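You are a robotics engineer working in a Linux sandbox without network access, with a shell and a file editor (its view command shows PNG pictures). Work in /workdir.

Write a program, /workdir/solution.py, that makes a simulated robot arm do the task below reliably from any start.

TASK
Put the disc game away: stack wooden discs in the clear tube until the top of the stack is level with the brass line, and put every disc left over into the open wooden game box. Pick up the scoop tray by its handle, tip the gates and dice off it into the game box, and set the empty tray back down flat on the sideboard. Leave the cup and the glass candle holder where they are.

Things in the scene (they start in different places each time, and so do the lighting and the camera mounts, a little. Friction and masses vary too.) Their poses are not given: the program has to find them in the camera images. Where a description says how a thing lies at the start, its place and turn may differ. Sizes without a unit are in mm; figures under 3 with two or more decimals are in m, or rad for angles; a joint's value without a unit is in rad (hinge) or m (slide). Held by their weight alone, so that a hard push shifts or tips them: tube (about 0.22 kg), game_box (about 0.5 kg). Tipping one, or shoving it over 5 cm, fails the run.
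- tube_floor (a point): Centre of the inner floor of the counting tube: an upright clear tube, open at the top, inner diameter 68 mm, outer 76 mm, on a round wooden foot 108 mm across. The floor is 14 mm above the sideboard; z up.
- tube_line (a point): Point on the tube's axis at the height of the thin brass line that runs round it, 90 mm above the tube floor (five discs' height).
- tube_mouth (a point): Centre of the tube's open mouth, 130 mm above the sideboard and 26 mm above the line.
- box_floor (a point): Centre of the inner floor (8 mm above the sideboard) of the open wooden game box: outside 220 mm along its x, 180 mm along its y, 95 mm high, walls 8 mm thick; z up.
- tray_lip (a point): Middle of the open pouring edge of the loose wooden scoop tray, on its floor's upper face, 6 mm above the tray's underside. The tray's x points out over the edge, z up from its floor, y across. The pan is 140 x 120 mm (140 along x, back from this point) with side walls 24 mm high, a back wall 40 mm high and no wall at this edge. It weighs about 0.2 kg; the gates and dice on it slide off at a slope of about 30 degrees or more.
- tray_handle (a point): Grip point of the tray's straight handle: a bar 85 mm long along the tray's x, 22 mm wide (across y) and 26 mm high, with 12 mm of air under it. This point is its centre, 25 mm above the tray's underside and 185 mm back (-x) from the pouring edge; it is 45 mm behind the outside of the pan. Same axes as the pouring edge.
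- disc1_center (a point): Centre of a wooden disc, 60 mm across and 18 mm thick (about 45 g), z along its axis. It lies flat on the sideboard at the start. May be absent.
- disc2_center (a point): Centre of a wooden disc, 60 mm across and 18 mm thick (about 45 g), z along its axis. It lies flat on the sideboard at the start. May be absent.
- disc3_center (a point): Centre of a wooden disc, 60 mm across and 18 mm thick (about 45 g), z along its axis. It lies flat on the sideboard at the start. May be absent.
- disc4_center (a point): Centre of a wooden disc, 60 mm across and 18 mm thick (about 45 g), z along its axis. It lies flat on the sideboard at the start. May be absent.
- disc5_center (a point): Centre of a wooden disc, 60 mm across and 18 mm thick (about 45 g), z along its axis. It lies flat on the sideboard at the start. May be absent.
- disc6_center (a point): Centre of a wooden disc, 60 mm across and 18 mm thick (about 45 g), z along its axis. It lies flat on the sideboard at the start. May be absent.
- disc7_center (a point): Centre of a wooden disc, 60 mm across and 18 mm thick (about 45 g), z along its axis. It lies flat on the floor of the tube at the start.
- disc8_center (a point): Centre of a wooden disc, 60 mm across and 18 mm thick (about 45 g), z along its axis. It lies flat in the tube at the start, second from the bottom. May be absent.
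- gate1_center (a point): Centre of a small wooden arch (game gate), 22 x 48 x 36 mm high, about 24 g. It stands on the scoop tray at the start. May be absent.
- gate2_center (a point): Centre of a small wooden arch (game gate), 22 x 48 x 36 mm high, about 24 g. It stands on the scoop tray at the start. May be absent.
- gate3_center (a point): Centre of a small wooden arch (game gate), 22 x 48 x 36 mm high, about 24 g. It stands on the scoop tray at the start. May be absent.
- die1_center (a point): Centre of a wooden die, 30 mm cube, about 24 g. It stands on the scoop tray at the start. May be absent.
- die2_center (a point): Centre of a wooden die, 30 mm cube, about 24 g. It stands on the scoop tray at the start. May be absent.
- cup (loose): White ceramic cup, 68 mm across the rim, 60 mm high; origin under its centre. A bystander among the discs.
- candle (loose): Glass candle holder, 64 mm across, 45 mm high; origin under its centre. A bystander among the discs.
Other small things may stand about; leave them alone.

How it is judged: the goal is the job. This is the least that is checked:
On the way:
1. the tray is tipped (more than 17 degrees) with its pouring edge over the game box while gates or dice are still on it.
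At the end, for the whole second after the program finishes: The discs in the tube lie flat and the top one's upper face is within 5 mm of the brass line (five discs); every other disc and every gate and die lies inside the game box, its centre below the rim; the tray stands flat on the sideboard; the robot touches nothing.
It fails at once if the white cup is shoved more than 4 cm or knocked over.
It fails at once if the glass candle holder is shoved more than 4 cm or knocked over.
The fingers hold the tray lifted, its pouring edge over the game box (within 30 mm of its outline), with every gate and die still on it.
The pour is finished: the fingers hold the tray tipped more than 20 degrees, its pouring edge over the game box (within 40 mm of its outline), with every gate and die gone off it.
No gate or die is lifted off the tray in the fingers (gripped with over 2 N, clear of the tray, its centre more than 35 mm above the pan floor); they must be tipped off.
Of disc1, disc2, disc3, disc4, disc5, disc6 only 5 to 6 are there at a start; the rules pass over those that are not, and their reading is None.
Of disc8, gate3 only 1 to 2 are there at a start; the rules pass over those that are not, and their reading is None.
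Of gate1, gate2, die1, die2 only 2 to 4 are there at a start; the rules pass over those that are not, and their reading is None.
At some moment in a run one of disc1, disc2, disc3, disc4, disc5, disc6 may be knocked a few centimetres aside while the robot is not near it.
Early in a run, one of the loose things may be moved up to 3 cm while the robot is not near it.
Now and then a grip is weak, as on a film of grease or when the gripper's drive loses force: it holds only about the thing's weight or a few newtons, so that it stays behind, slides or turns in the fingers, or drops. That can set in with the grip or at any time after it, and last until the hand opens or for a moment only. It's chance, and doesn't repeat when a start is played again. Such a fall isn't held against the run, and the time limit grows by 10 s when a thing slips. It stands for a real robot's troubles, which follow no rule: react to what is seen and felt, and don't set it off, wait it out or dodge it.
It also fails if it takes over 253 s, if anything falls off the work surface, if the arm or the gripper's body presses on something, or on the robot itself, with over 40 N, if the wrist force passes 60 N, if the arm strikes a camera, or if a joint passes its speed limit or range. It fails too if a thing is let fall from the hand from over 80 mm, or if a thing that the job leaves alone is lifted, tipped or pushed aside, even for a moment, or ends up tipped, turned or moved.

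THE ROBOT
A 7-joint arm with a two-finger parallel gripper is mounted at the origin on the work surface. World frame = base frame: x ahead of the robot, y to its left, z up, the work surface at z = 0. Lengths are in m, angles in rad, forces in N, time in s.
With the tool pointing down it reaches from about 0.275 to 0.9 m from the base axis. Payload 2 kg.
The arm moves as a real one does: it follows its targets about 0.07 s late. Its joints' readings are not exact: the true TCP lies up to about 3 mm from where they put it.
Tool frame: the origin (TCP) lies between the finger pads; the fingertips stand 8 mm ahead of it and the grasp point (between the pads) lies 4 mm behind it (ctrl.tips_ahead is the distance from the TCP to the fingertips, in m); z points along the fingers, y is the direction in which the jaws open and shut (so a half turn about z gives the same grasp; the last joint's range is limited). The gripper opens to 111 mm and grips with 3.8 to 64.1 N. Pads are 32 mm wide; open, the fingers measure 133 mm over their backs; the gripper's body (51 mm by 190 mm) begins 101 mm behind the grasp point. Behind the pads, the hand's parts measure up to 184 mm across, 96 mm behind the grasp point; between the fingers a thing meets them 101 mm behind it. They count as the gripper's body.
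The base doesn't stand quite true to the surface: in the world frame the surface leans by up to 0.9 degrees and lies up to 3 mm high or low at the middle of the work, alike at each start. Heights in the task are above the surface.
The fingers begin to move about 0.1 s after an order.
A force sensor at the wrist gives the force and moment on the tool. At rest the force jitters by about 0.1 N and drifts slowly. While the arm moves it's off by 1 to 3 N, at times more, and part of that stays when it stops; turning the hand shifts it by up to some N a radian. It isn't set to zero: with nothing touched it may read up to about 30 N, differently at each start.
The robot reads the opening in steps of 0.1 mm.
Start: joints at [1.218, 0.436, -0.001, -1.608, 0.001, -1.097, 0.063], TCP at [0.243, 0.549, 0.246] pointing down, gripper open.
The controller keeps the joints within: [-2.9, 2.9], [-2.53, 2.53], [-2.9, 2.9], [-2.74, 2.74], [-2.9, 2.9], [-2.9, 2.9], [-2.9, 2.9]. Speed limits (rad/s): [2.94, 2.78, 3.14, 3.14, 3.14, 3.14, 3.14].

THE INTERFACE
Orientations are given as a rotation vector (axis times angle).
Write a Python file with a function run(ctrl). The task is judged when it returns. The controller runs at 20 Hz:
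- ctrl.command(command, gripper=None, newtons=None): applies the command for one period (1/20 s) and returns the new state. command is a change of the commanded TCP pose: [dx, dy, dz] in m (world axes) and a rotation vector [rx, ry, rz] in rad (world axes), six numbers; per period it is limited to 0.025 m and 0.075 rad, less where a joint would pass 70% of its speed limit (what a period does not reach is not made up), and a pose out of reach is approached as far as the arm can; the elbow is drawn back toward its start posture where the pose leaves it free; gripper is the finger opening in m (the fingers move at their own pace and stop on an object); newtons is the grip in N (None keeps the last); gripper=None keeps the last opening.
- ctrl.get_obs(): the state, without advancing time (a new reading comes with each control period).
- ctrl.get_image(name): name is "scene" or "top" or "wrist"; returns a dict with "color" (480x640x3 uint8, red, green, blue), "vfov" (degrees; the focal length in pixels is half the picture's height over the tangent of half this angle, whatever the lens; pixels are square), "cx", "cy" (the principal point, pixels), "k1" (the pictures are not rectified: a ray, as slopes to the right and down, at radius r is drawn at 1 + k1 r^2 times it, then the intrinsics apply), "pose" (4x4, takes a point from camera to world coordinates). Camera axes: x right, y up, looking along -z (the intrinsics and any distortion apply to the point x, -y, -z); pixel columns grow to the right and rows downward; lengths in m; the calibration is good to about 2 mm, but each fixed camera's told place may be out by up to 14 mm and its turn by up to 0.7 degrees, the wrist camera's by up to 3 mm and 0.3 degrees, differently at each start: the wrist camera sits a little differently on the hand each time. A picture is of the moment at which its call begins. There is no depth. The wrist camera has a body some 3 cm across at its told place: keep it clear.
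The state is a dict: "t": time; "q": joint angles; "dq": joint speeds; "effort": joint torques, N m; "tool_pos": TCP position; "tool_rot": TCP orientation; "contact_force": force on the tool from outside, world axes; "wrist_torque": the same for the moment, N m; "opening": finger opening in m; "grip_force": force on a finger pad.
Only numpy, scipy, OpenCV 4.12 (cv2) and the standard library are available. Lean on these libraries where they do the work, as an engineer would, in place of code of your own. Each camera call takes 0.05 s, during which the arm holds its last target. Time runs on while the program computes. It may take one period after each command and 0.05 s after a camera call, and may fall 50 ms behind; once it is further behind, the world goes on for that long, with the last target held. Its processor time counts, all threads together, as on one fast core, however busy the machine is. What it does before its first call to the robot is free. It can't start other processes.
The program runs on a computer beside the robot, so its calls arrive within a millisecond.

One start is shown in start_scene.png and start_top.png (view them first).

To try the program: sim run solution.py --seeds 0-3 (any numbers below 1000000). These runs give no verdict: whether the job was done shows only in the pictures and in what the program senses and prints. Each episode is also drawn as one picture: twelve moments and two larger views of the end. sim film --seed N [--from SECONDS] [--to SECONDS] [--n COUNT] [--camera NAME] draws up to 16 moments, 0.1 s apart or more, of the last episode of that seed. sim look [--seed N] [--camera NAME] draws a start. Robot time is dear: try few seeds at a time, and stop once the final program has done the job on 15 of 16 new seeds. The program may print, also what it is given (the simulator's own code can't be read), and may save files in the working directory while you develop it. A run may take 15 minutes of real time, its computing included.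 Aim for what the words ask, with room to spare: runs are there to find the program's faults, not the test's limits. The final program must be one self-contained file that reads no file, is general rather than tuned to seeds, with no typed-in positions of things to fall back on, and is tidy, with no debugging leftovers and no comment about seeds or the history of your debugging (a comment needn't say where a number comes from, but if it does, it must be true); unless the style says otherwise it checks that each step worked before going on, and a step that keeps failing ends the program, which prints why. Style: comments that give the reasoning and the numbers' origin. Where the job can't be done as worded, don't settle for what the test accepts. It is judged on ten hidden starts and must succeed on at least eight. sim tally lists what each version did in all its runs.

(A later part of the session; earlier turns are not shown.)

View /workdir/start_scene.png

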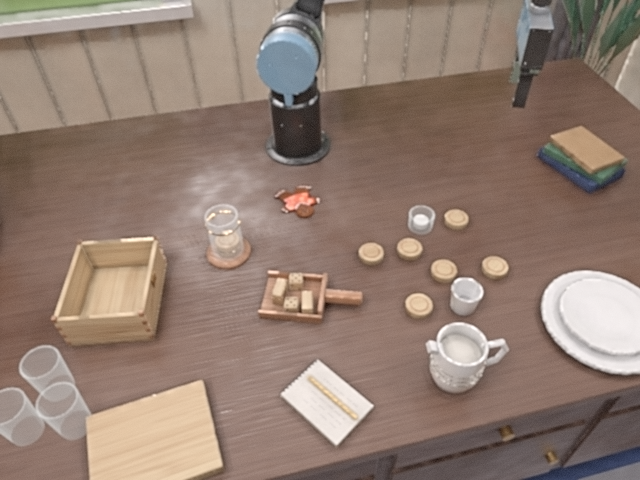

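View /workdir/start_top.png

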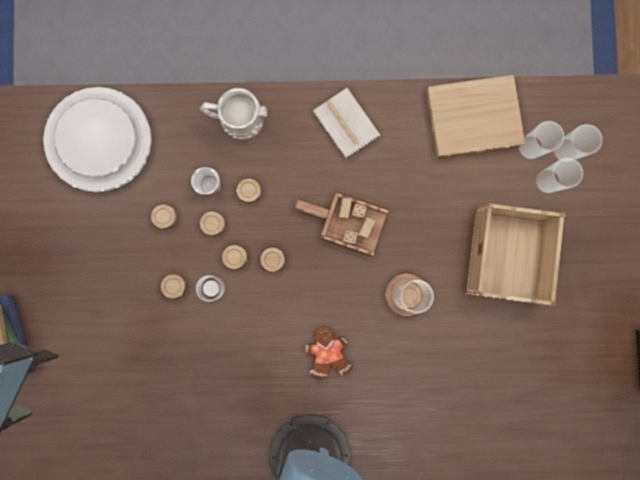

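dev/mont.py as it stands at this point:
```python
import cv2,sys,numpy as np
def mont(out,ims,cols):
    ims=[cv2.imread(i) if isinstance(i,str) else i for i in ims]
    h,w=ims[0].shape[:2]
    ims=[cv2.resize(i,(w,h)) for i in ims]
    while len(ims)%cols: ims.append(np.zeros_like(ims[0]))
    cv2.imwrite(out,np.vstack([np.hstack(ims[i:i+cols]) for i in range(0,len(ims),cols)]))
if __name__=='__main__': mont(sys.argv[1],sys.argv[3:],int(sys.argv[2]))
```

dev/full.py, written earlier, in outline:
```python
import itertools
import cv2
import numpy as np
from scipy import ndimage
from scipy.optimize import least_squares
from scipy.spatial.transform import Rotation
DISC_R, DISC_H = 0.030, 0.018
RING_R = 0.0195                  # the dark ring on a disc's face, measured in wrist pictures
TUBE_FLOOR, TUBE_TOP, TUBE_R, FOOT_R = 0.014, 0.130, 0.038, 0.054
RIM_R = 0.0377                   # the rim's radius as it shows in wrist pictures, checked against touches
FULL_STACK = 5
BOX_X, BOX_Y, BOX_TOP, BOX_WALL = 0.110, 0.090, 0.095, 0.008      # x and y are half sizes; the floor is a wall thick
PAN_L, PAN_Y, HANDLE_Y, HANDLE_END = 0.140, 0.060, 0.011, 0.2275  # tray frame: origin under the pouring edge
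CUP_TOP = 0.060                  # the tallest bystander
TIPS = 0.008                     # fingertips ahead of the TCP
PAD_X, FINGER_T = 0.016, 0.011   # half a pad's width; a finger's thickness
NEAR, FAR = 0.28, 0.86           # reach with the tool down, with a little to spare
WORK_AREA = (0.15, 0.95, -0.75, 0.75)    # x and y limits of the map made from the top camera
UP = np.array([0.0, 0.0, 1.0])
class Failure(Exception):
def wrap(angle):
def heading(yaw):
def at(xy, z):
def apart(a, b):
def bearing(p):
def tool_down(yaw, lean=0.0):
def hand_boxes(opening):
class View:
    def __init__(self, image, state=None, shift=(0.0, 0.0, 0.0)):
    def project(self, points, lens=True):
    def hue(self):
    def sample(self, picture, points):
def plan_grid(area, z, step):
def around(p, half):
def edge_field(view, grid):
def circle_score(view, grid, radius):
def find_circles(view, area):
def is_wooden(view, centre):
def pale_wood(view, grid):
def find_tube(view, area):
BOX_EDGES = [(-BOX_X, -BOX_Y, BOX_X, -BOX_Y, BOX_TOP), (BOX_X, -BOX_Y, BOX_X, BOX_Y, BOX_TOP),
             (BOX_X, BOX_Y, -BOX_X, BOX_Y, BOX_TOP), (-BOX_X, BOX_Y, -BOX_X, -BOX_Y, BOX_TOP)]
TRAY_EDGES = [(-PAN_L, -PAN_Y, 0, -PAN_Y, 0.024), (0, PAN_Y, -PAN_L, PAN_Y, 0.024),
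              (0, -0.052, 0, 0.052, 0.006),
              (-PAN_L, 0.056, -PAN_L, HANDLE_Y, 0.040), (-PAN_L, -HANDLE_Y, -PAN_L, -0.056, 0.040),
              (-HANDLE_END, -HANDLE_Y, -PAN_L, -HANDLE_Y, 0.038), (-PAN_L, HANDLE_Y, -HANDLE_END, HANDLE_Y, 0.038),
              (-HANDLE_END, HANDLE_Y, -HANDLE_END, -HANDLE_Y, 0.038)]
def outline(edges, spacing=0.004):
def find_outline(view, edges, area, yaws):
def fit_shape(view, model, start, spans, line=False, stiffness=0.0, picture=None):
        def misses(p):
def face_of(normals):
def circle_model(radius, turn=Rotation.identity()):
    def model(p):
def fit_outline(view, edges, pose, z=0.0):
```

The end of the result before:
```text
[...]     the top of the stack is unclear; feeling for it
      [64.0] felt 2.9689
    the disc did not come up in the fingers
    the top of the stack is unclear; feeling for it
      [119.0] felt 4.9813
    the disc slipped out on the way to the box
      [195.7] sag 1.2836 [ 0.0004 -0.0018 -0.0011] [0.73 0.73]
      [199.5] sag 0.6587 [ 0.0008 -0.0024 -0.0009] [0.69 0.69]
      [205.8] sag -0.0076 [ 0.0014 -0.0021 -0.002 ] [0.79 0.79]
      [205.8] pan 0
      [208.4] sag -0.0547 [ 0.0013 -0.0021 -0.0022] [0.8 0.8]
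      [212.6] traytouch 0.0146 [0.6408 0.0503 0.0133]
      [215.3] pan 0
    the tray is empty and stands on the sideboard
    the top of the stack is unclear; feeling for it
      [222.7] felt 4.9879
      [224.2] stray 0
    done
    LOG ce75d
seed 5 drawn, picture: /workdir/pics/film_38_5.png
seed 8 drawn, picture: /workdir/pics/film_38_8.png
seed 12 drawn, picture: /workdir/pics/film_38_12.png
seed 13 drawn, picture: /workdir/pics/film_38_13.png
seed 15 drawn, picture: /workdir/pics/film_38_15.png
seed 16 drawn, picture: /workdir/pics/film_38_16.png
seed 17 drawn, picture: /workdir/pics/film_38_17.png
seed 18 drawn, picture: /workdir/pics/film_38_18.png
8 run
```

```bash
cd /workdir/dev; sed -n '/^seed 18: ran/,/LOG/p' out.txt | grep -v -E '\] (box|sag|pan) '; sed -n '/^seed 16: ran/,/LOG/p' out.txt | grep -E 'held|grip'; cat > f.py <<'E'
import pickle,numpy as np,sys
for h in sys.argv[1:]:
    I,O=pickle.load(open(f'w/{h}.pkl','rb'));F=np.array([o['contact_force'] for o in O]);d=np.linalg.norm(F[4:]-F[:-4],axis=1)
    print(h,[(round(O[k+4]['t'],1),round(d[k])) for k in np.where(d>20)[0]])
E
python3 f.py ce75d 6c174
```

View /workdir/pics/film_38_18.png

```text
seed 18: ran (225.87 s, 4.47 s of it while the program computed)
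  peaks (forces smoothed over 0.04 s; joint_speed as a share of its limit): {'wrist_N': 48.83, 'joint_speed': 0.4}
  printed:
      [5.0] rim [ 0.396 -0.156] 0.5394 [ 0.3974 -0.1559  0.1357] 0.8417
      [5.0] count 1.9049 0.95
      [7.0] shifts [-0.0026 -0.0059  0.    ] [-0.0014 -0.011   0.    ]
    2 discs in the tube, 6 on the sideboard
      [7.0] choose 6 [0.642 0.228 0.018] 0.3412 0.0546
    the discs are no longer where they were; looking again
      [15.1] choose 6 [0.364 0.41  0.018] 0.6702 0.0303
      [19.8] disc [0.36  0.414 0.018] [0.3581 0.4136 0.0113] 0.6583
      [21.7] floor -0.0027 0.0041
      [22.7] grip 0.059 25.0038 [0.0003 0.0004 0.0108]
      [26.4] rim [ 0.3954 -0.1579] 0.5285 [ 0.3973 -0.1564  0.1344] 1.0
      [26.4] held [0.0013 0.0004 0.0016] [-15.0946   4.1355] 0.7 0.059 24.9992
    the disc has moved in the fingers; putting it back
      [37.7] choose 6 [0.62  0.192 0.018] 0.1258 0.029
      [41.9] disc [0.618 0.194 0.018] [0.6188 0.1944 0.0234] 0.8833
      [45.3] floor -0.0012 -0.0067
      [46.2] grip 0.0592 25.0026 [0.0003 0.0001 0.0105]
      [49.6] rim [ 0.3953 -0.1584] 0.5321 [ 0.3972 -0.1564  0.1343] 1.0
      [49.6] held [-0.0001  0.0017 -0.0044] [-0.6096  2.2016] 0.8182 0.0592 24.9985
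      [50.8] above 0.0068 0.0742 [ 0.0005  0.0002 -0.0002]
      [53.0] rimtouch 0.1339 -0.0003 [-0.0004 -0.0004  0.003 ] 0.059
      [55.8] rim [ 0.3952 -0.1584] 0.5363 [ 0.397  -0.1565  0.1346] 1.0
      [55.8] count 3.363 0.9
    the top of the stack is unclear; feeling for it
      [64.0] felt 2.9689
    3 discs in the tube
      [65.5] choose 5 [0.556 0.188 0.018] 0.6751 0.0322
      [69.4] disc [0.556 0.19  0.018] [0.5561 0.1885 0.0177] 0.9
      [72.0] floor -0.0011 -0.0007
      [73.0] grip 0.059 24.9959 [0.0005 0.0002 0.0108]
    the disc did not come up in the fingers
      [77.5] choose 5 [0.556 0.186 0.018] 0.6719 0.0311
      [81.6] disc [0.556 0.188 0.018] [0.5553 0.187  0.0176] 0.9667
      [84.2] floor -0.0011 -0.0007
      [85.1] grip 0.059 25.0038 [0.0004 0.0001 0.0107]
      [88.4] rim [ 0.397  -0.1585] 0.5366 [ 0.3971 -0.1564  0.1344] 1.0
      [88.4] held [0.     0.002  0.0003] [1.6681 4.2173] 0.7739 0.059 24.9997
      [89.5] above 0.0126 0.0504 [ 0.0005  0.0001 -0.0002]
      [92.6] rimtouch 0.1339 -0.0005 [-0.0004 -0.0002 -0.0018] 0.059
      [95.4] rim [ 0.3951 -0.1584] 0.536 [ 0.3969 -0.1565  0.1345] 1.0
      [95.4] count 3.9598 0.975
    4 discs in the tube
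      [97.1] choose 4 [0.552 0.082 0.018] -0.3761 0.0366
      [100.7] disc [0.55  0.084 0.018] [0.5525 0.0836 0.0234] 0.8333
      [104.0] floor 0.0003 -0.0051
      [104.9] grip 0.059 25.009 [0.0003 0.0001 0.0106]
      [107.9] rim [ 0.3969 -0.1585] 0.5406 [ 0.397  -0.1564  0.1343] 1.0
      [107.9] held [ 0.0012  0.0013 -0.0057] [ 0.4697 -4.5102] 0.6583 0.059 24.9983
      [109.0] above 0.0067 0.0383 [ 0.0002  0.0001 -0.0003]
      [111.2] rimtouch 0.134 -0.0003 [-0.0002 -0.0002  0.0043] 0.059
      [114.0] rim [ 0.395  -0.1584] 0.5319 [ 0.3969 -0.1564  0.1345] 1.0
      [114.0] count 5.3264 0.8833
    the top of the stack is unclear; feeling for it
      [119.0] felt 4.9813
    5 discs in the tube
      [120.8] choose 3 [0.366 0.41  0.018] 0.493 0.0367
      [125.7] disc [0.36  0.414 0.018] [0.3587 0.4128 0.0122] 0.6333
      [127.8] floor -0.0026 0.0031
      [128.8] grip 0.059 25.0056 [0.0003 0.0004 0.0108]
    the disc slipped out on the way to the box
      [134.3] choose 3 [ 0.268 -0.088  0.018] -0.3173 0.0575
      [137.8] disc [ 0.262 -0.09   0.018] [ 0.262  -0.0904  0.0324] 0.275
      [140.4] floor 0.003 -0.0007
      [141.4] grip 0.0592 25.0144 [ 0.0004 -0.      0.0102]
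      [148.2] boxtouch 0.0247 [ 0.4612 -0.4573  0.015 ]
    1 discs in the box
      [150.8] choose 2 [0.46  0.408 0.018] -0.3216 0.0196
      [155.6] disc [0.456 0.412 0.018] [0.4554 0.4135 0.0154] 0.725
      [158.2] floor -0.0028 -0.0001
      [159.1] grip 0.059 25.0117 [0.0003 0.0003 0.0108]
      [167.2] boxtouch 0.0252 [ 0.5724 -0.4531  0.0149]
    2 discs in the box
      [170.1] choose 1 [0.54  0.316 0.018] 1.9257 0.0161
      [174.7] disc [0.542 0.32  0.018] [0.5423 0.3202 0.017 ] 0.9167
      [177.3] floor -0.0021 -0.0011
      [178.3] grip 0.059 25.0115 [0.0004 0.0002 0.0109]
      [186.1] boxtouch 0.0264 [ 0.5184 -0.5032  0.0149]
    3 discs in the box
      [192.1] tray [ 0.6454 -0.1199 -1.5359] [ 0.6454 -0.1169 -1.5359] [ 0.6462 -0.1165 -1.5269] 0.9281
      [192.1] hold [-0.166  0.     0.01 ] [0.105 0.1   0.093 0.109 0.105 0.099 0.115 0.111 0.104]
      [212.6] traytouch 0.0146 [0.6408 0.0503 0.0133]
      [215.3] tray [ 0.6462 -0.1165 -1.5269] [ 0.6462 -0.1165 -1.5269] [ 0.6441 -0.1155 -1.5395] 0.9401
    the tray is empty and stands on the sideboard
      [217.7] rim [ 0.3949 -0.1584] 0.5377 [ 0.3968 -0.1564  0.1343] 0.9917
      [217.7] count 5.3123 0.825
    the top of the stack is unclear; feeling for it
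      [222.7] felt 4.9879
      [224.2] stray 0
    done
    LOG ce75d
      [15.2] grip 0.059 25.0094 [0.0004 0.0002 0.0107]
      [18.5] held [ 0.0011  0.0008 -0.0042] [-0.2414  0.3557] 0.85 0.059 24.9987
      [33.4] grip 0.0592 25.0069 [0.0004 0.0003 0.0106]
      [36.9] held [ 0.0004  0.0009 -0.001 ] [1.6291 1.0319] 0.7667 0.0592 24.9994
      [52.5] grip 0.059 25.0001 [0.0004 0.0002 0.0109]
      [55.9] held [ 0.0034  0.0006 -0.0055] [-1.3879 40.3888] 0.7667 0.059 24.9998
      [73.9] grip 0.0592 25.0004 [0.0003 0.0001 0.0106]
      [86.0] grip 0.0592 25.0001 [0.0003 0.0001 0.0106]
      [89.1] held [ 0.001   0.0008 -0.0043] [-0.7067  0.855 ] 0.8583 0.0592 24.9994
      [105.1] grip 0.059 25.0037 [0.0003 0.0001 0.0108]
      [123.3] grip 0.059 25.0105 [0.0004 0.0003 0.011 ]
ce75d [(32.9, 20), (62.9, 32), (63.0, 32), (63.1, 33), (63.2, 34), (118.1, 27), (118.3, 27), (140.4, 43), (140.4, 56), (140.5, 21), (140.6, 43), (140.6, 57), (140.7, 22), (221.7, 24), (221.8, 26), (221.9, 25), (222.0, 28)]
6c174 [(13.6, 29), (13.6, 32), (13.8, 29), (13.8, 33), (57.9, 25), (58.0, 27), (58.1, 25), (58.2, 28)]
```

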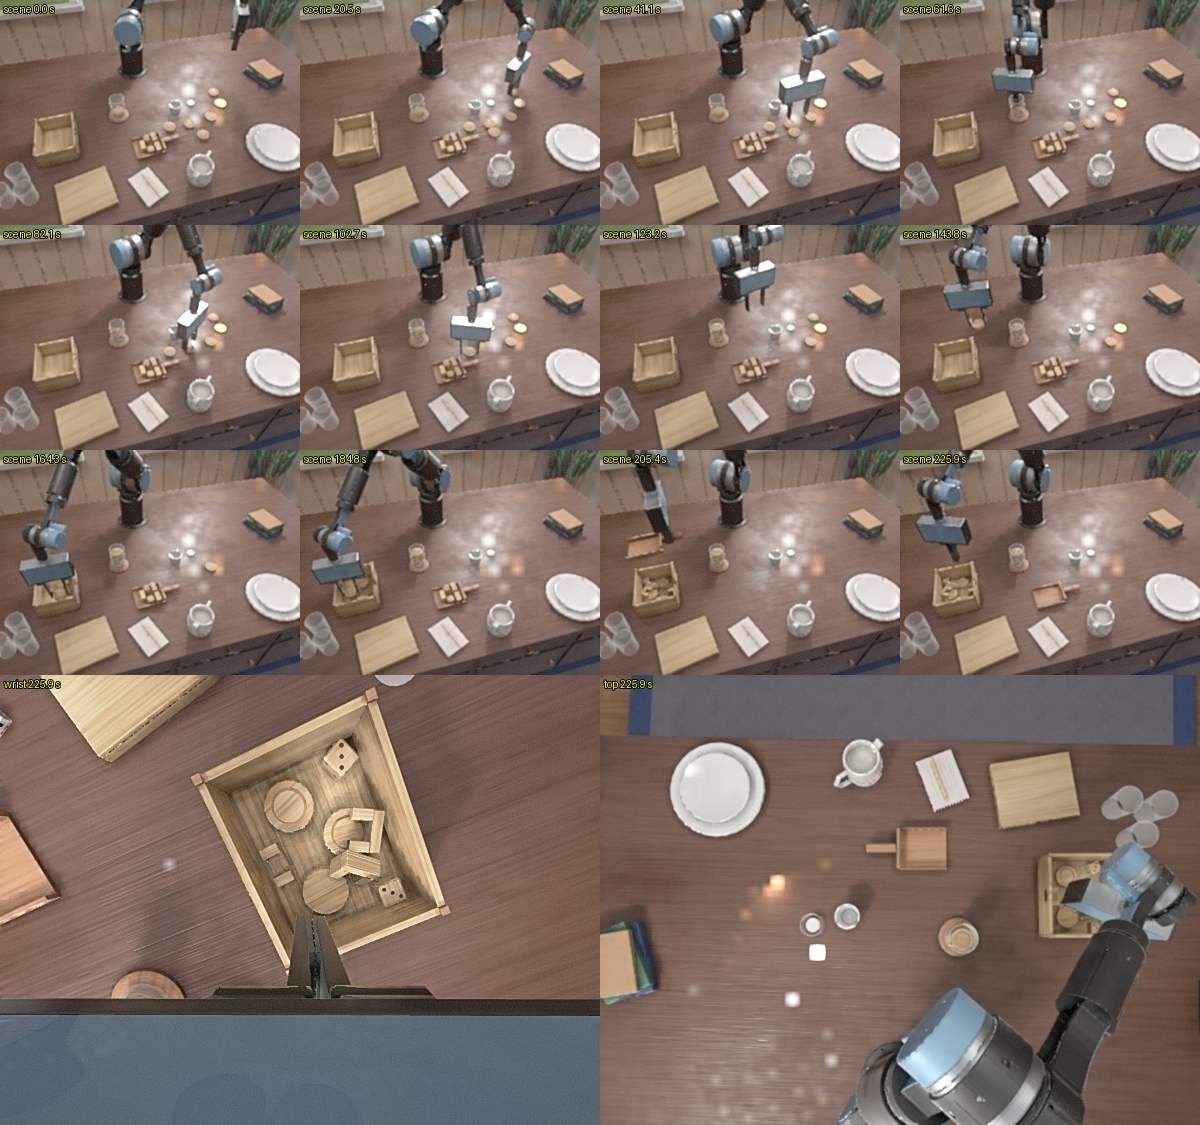

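```bash
cd /workdir/dev; cat > t7.py <<'E'
import pickle;from mont import *;from full import *
np.set_printoptions(precision=2,suppress=True,linewidth=200)
I,O=pickle.load(open('w/ce75d.pkl','rb'));out=[]
for t,y in ((11,200),(19.8,200),(26.4,210),(41.9,200),(49.6,210),(55.8,90),(107.9,210),(137.8,200)):
    a=min([a for a in I if a[0]=='wrist'],key=lambda a:abs(a[2]['t']-t));out.append(cv2.resize(a[1]['color'][y-10:y+130,265:405,::-1],None,fx=3.4,fy=3.4,interpolation=cv2.INTER_CUBIC))
mont('m.png',out,4)
for o in O:
    if 138.5<o['t']<140.8: print(round(o['t'],2),o['tool_pos']*1e3,o['contact_force'],o['q'])
E
python3 t7.py
```

View /workdir/dev/m.png

```text
138.53 [264.15 -89.77  37.94] [ -6.8  -11.86   1.16] [-0.12  0.39 -0.08 -2.54  0.15 -0.21 -0.03]
138.58 [263.7  -89.94  33.12] [ -6.99 -12.62   1.39] [-0.13  0.41 -0.08 -2.54  0.16 -0.19 -0.03]
138.63 [263.13 -90.06  28.47] [ -6.33 -12.74   0.29] [-0.14  0.42 -0.07 -2.55  0.16 -0.18 -0.04]
138.68 [262.39 -90.14  24.33] [ -5.09 -12.33   0.65] [-0.14  0.44 -0.06 -2.55  0.17 -0.16 -0.05]
138.73 [261.54 -90.13  21.16] [ -5.2  -12.51   0.59] [-0.15  0.45 -0.06 -2.55  0.17 -0.15 -0.05]
138.78 [260.9  -90.11  19.3 ] [ -5.37 -12.46   0.37] [-0.15  0.45 -0.06 -2.55  0.17 -0.14 -0.05]
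138.83 [260.79 -90.15  18.72] [ -5.9  -12.55   0.46] [-0.15  0.45 -0.06 -2.55  0.17 -0.14 -0.05]
138.88 [261.08 -90.1   18.89] [ -5.6  -12.22   0.61] [-0.15  0.45 -0.06 -2.55  0.17 -0.14 -0.06]
138.93 [261.51 -89.93  19.29] [ -5.37 -12.26   0.96] [-0.15  0.45 -0.06 -2.55  0.18 -0.14 -0.06]
138.98 [261.92 -89.8   19.7 ] [ -5.39 -12.03   0.93] [-0.15  0.45 -0.06 -2.55  0.18 -0.14 -0.06]
139.03 [262.12 -89.77  19.98] [ -5.5  -12.27   0.96] [-0.15  0.45 -0.06 -2.55  0.18 -0.14 -0.06]
139.08 [262.08 -89.76  20.08] [ -5.69 -12.32   0.89] [-0.15  0.45 -0.06 -2.55  0.18 -0.14 -0.06]
139.13 [262.11 -89.78  20.1 ] [ -5.68 -12.04   1.11] [-0.15  0.45 -0.06 -2.55  0.18 -0.14 -0.06]
139.18 [262.33 -89.84  20.03] [ -5.48 -11.95   1.13] [-0.15  0.45 -0.06 -2.55  0.18 -0.14 -0.07]
139.23 [262.57 -89.89  19.76] [ -5.   -12.18   0.94] [-0.15  0.45 -0.06 -2.55  0.19 -0.14 -0.07]
139.28 [262.59 -89.92  19.33] [ -4.86 -12.13   0.7 ] [-0.15  0.45 -0.06 -2.55  0.19 -0.14 -0.07]
139.33 [262.45 -89.91  18.81] [ -4.91 -12.1    1.01] [-0.15  0.45 -0.06 -2.55  0.19 -0.14 -0.07]
139.38 [262.26 -89.89  18.27] [ -5.75 -12.11   1.21] [-0.15  0.46 -0.06 -2.55  0.19 -0.14 -0.07]
139.43 [262.1  -89.9   17.78] [ -5.78 -12.24   0.85] [-0.15  0.46 -0.06 -2.55  0.19 -0.13 -0.07]
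139.48 [261.98 -89.97  17.34] [ -5.54 -12.27   0.96] [-0.15  0.46 -0.06 -2.55  0.19 -0.13 -0.07]
139.53 [261.9  -90.09  16.96] [ -5.42 -12.3    1.16] [-0.15  0.46 -0.06 -2.55  0.19 -0.13 -0.08]
139.58 [261.86 -90.22  16.6 ] [ -5.49 -12.24   1.36] [-0.15  0.46 -0.06 -2.55  0.2  -0.13 -0.08]
139.63 [261.89 -90.26  16.25] [ -5.57 -12.18   1.04] [-0.15  0.46 -0.06 -2.55  0.2  -0.13 -0.08]
139.68 [261.97 -90.23  15.9 ] [ -5.42 -12.17   1.2 ] [-0.15  0.46 -0.06 -2.55  0.2  -0.13 -0.08]
139.73 [262.05 -90.18  15.54] [ -5.48 -12.39   1.26] [-0.15  0.47 -0.06 -2.55  0.2  -0.13 -0.08]
139.78 [262.11 -90.15  15.18] [ -5.67 -12.31   1.23] [-0.15  0.47 -0.06 -2.55  0.2  -0.13 -0.08]
139.83 [262.18 -90.13  14.82] [ -5.78 -12.16   1.13] [-0.15  0.47 -0.06 -2.55  0.2  -0.12 -0.08]
139.88 [262.23 -90.13  14.47] [ -5.42 -12.21   1.09] [-0.15  0.47 -0.06 -2.55  0.2  -0.12 -0.09]
139.93 [262.27 -90.13  14.11] [ -5.54 -12.26   1.04] [-0.15  0.47 -0.06 -2.55  0.21 -0.12 -0.09]
139.98 [262.32 -90.13  13.75] [ -5.42 -12.38   1.25] [-0.15  0.47 -0.05 -2.55  0.21 -0.12 -0.09]
140.03 [262.38 -90.12  13.4 ] [ -5.38 -12.02   1.24] [-0.15  0.47 -0.05 -2.55  0.21 -0.12 -0.09]
140.08 [262.44 -90.12  13.05] [ -5.1  -12.08   1.32] [-0.15  0.47 -0.05 -2.55  0.21 -0.12 -0.09]
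140.13 [262.49 -90.12  12.7 ] [ -5.33 -12.35   1.28] [-0.15  0.47 -0.05 -2.55  0.21 -0.12 -0.09]
140.18 [262.56 -90.13  12.35] [ -5.43 -12.35   1.45] [-0.15  0.48 -0.05 -2.55  0.21 -0.12 -0.09]
140.23 [262.62 -90.14  12.  ] [ -5.31 -12.34   1.23] [-0.15  0.48 -0.05 -2.55  0.21 -0.11 -0.1 ]
140.28 [262.67 -90.14  11.65] [ -5.49 -12.48   1.22] [-0.15  0.48 -0.05 -2.55  0.21 -0.11 -0.1 ]
140.33 [262.59 -90.12  11.3 ] [ -5.27 -12.5    1.17] [-0.15  0.48 -0.05 -2.55  0.22 -0.11 -0.1 ]
140.38 [262.56 -90.13  11.03] [-4.47 -6.78 43.71] [-0.16  0.48 -0.05 -2.55  0.22 -0.11 -0.1 ]
140.43 [262.54 -90.13  10.99] [-3.88 -5.69 56.92] [-0.16  0.48 -0.05 -2.55  0.22 -0.11 -0.1 ]
140.48 [262.54 -90.12  11.12] [ -4.34 -11.06  22.27] [-0.16  0.48 -0.05 -2.55  0.22 -0.11 -0.1 ]
140.53 [262.07 -89.92  11.59] [ -5.08 -11.99   0.95] [-0.15  0.48 -0.05 -2.55  0.22 -0.11 -0.1 ]
140.58 [261.15 -89.62  12.44] [ -5.97 -11.93   0.86] [-0.15  0.48 -0.06 -2.55  0.22 -0.12 -0.1 ]
140.63 [260.8  -89.6   13.63] [ -5.56 -12.     0.73] [-0.15  0.47 -0.06 -2.55  0.22 -0.12 -0.1 ]
140.68 [260.95 -89.76  15.05] [ -5.43 -12.14   0.49] [-0.15  0.47 -0.06 -2.55  0.22 -0.13 -0.1 ]
140.73 [261.32 -89.89  16.54] [ -5.72 -12.01   0.65] [-0.14  0.46 -0.06 -2.55  0.22 -0.13 -0.1 ]
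140.78 [261.67 -89.95  18.02] [ -5.67 -12.73   0.7 ] [-0.14  0.46 -0.07 -2.55  0.22 -0.14 -0.1 ]
```

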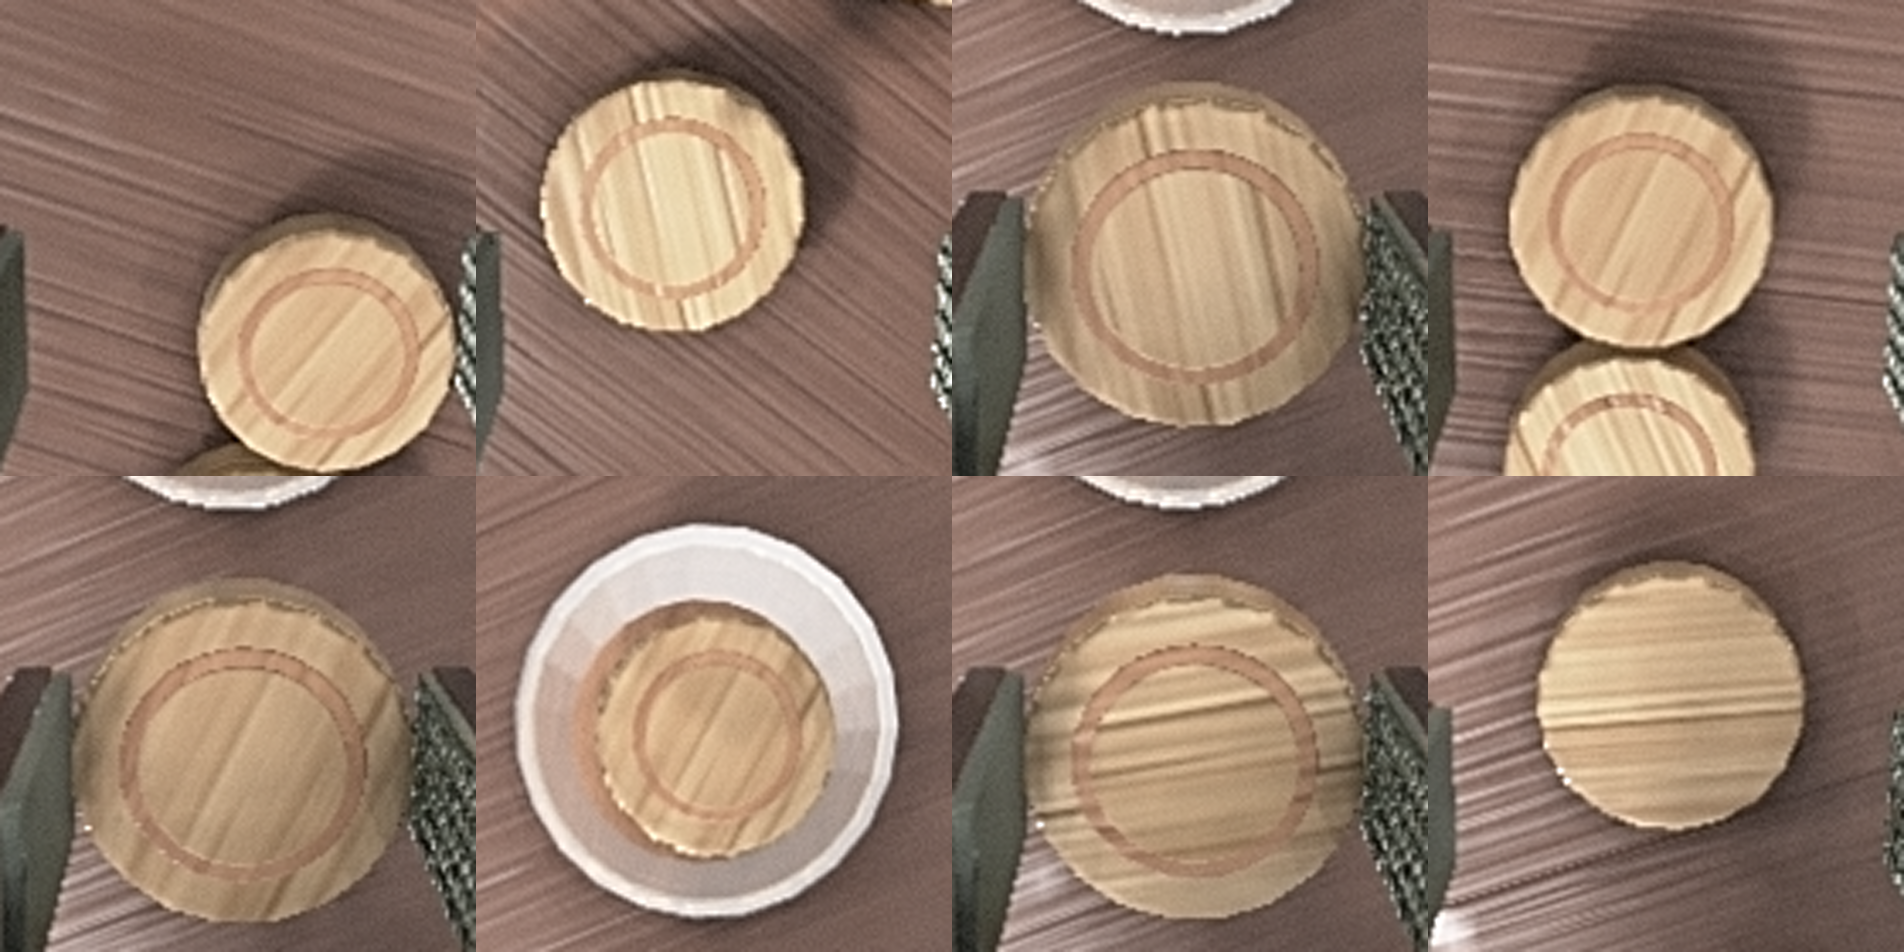

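```bash
cd /workdir/dev; cat > t8.py <<'E'
import pickle,glob;import full;from full import *
np.set_printoptions(precision=1,suppress=True,linewidth=220)
full.log=lambda *a:None
def feats(v):
    c=cv2.GaussianBlur(v.rgb.astype(np.float32),(0,0),.6)+8
    L=np.log(c)
    return dict(level=v.level,hue=v.hue()*.03,gr=(L[...,1]-L[...,0])*3,opp=(L[...,1]-.6*L[...,0]-.4*L[...,2])*6)
R={}
for f in sorted(glob.glob('w/?????.pkl')):
    I,O=pickle.load(open(f,'rb'));S={}
    for n,i,o in I:
        if n!='wrist':continue
        v=View(i,o);z=o['tool_pos'][2];ax=v.tool_rot.apply(UP)
        if ax[2]>-.99: continue
        if abs(z-.083)<.004 and abs(o['opening']-.076)<.002:
            c=[p for p in find_circles(v,around(v.tool_pos,.06)) if apart(p,v.tool_pos)<.02]
            if not c: continue
            fl=min(a['tool_pos'][2] for a in O if o['t']<a['t']<o['t']+4.5)-.008
            if fl>.01: continue
            for k,P in feats(v).items():
                p,s=fit_shape(v,circle_model(RING_R),c[0],(0.005,0.002,0.0012),line=True,picture=P)
                S.setdefault(('table',k),[]).append(((p[2]-.018-fl)*1e3,s))
        elif abs(o['opening']-.059)<.002:
            turn=v.tool_rot*tool_down(0).inv()
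            for k,P in feats(v).items():
                p,s=fit_shape(v,circle_model(RING_R,turn),[*(v.tool_pos+.001*ax),0,0],(0.005,0.002,0.0012),line=True,picture=P,stiffness=np.array([0,0,0,3,3]))
                if np.hypot(*p[3:])<.35:S.setdefault(('held',k),[]).append((v.tool_rot.inv().apply(p[:3]-v.tool_pos)[2]*1e3,s,np.degrees(np.hypot(*p[3:]))))
    for k,a in S.items():
        a=np.array(a);g=a[a[:,1]>.5];R.setdefault(k,[]).append((np.median(g[:,0]),g[:,0]-np.median(g[:,0]),a))
for k,r in R.items():
    e=np.concatenate([x[1] for x in r]);a=np.vstack([x[2] for x in r])
    print(k,'sd %.2f max %.1f'%(e.std(),np.abs(e).max()),'low supports',np.sort(a[:,1])[:6]*100,'bias',np.array([x[0] for x in r]), np.sort(a[:,2])[-6:] if a.shape[1]>2 else '')
E
python3 t8.py
```

```text
('held', 'level') sd 1.64 max 3.7 low supports [64.  67.5 70.8 72.4 72.5 74.2] bias [ 3.8  1.2  1.1  2.7  0.9 -4.2 -0.1 -1.8 -0.   1.8 -2.2 -1.2  3.3 -0.5  0.8 -1.9  1.9  2.9  1.3] [ 6.   6.8  8.  10.7 11.2 15.1]
('held', 'hue') sd 0.79 max 3.1 low supports [ 97.3  99.1  99.2 100.  100.  100. ] bias [4.7 3.2 2.6 1.  2.2 1.6 1.2 1.2 1.1 1.  0.8 2.2 4.2 2.6 2.1 0.4 4.3 4.9 2.7] [ 2.   2.3 10.2 10.6 11.6 13. ]
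('held', 'gr') sd 1.06 max 3.5 low supports [74.2 82.1 84.6 86.4 87.2 88.2] bias [ 4.4  2.8  1.6  1.6  1.1  0.6  0.9  0.4  0.4  1.2  0.3  0.8  3.7  1.3  1.7 -0.6  3.1  3.3  1. ] [ 4.3  4.5  8.5  8.6  9.6 11. ]
('held', 'opp') sd 0.85 max 3.8 low supports [99.1 99.1 99.1 99.2 99.2 99.2] bias [ 4.8  3.   1.7  0.8  2.   0.9  0.9  0.4  0.2  0.9 -0.1  1.9  3.9  1.4  2.   0.4  3.4  3.8  1. ] [ 1.8  1.8  9.5 10.1 10.2 12.6]
('table', 'level') sd 1.28 max 5.9 low supports [ 0.  21.7 64.2 69.2 70.  75. ] bias [-3.4 -0.7  0.2  1.1 -0.5  3.6  0.4  1.8  1.3  0.2  0.7 -0.1 -2.   1.4 -0.1  0.7 -2.  -2.5 -0.2] 
('table', 'hue') sd 0.65 max 2.6 low supports [ 0.   0.  85.8 95.8 96.7 96.7] bias [-4.6 -2.  -0.9  0.1 -0.8 -0.6 -1.4  0.3 -0.5 -0.6  0.2 -1.7 -3.4 -1.3 -1.6 -0.6 -3.6 -3.4 -0.8] 
('table', 'gr') sd 0.62 max 2.8 low supports [ 0.  28.3 81.7 93.3 93.3 93.3] bias [-3.  -1.6 -0.6  0.4 -1.2 -0.  -0.5  0.5  1.1  0.3  0.8 -1.  -3.4 -0.4 -0.7 -0.2 -2.2 -1.9 -0.2] 
('table', 'opp') sd 0.73 max 2.7 low supports [ 0.   0.  62.5 86.7 94.2 96.7] bias [-3.7 -2.6 -1.   0.5 -1.9 -0.7 -0.9 -0.1  0.9 -0.6  0.4 -1.8 -4.8 -0.9 -1.3 -0.4 -2.8 -2.2 -0.5]
```

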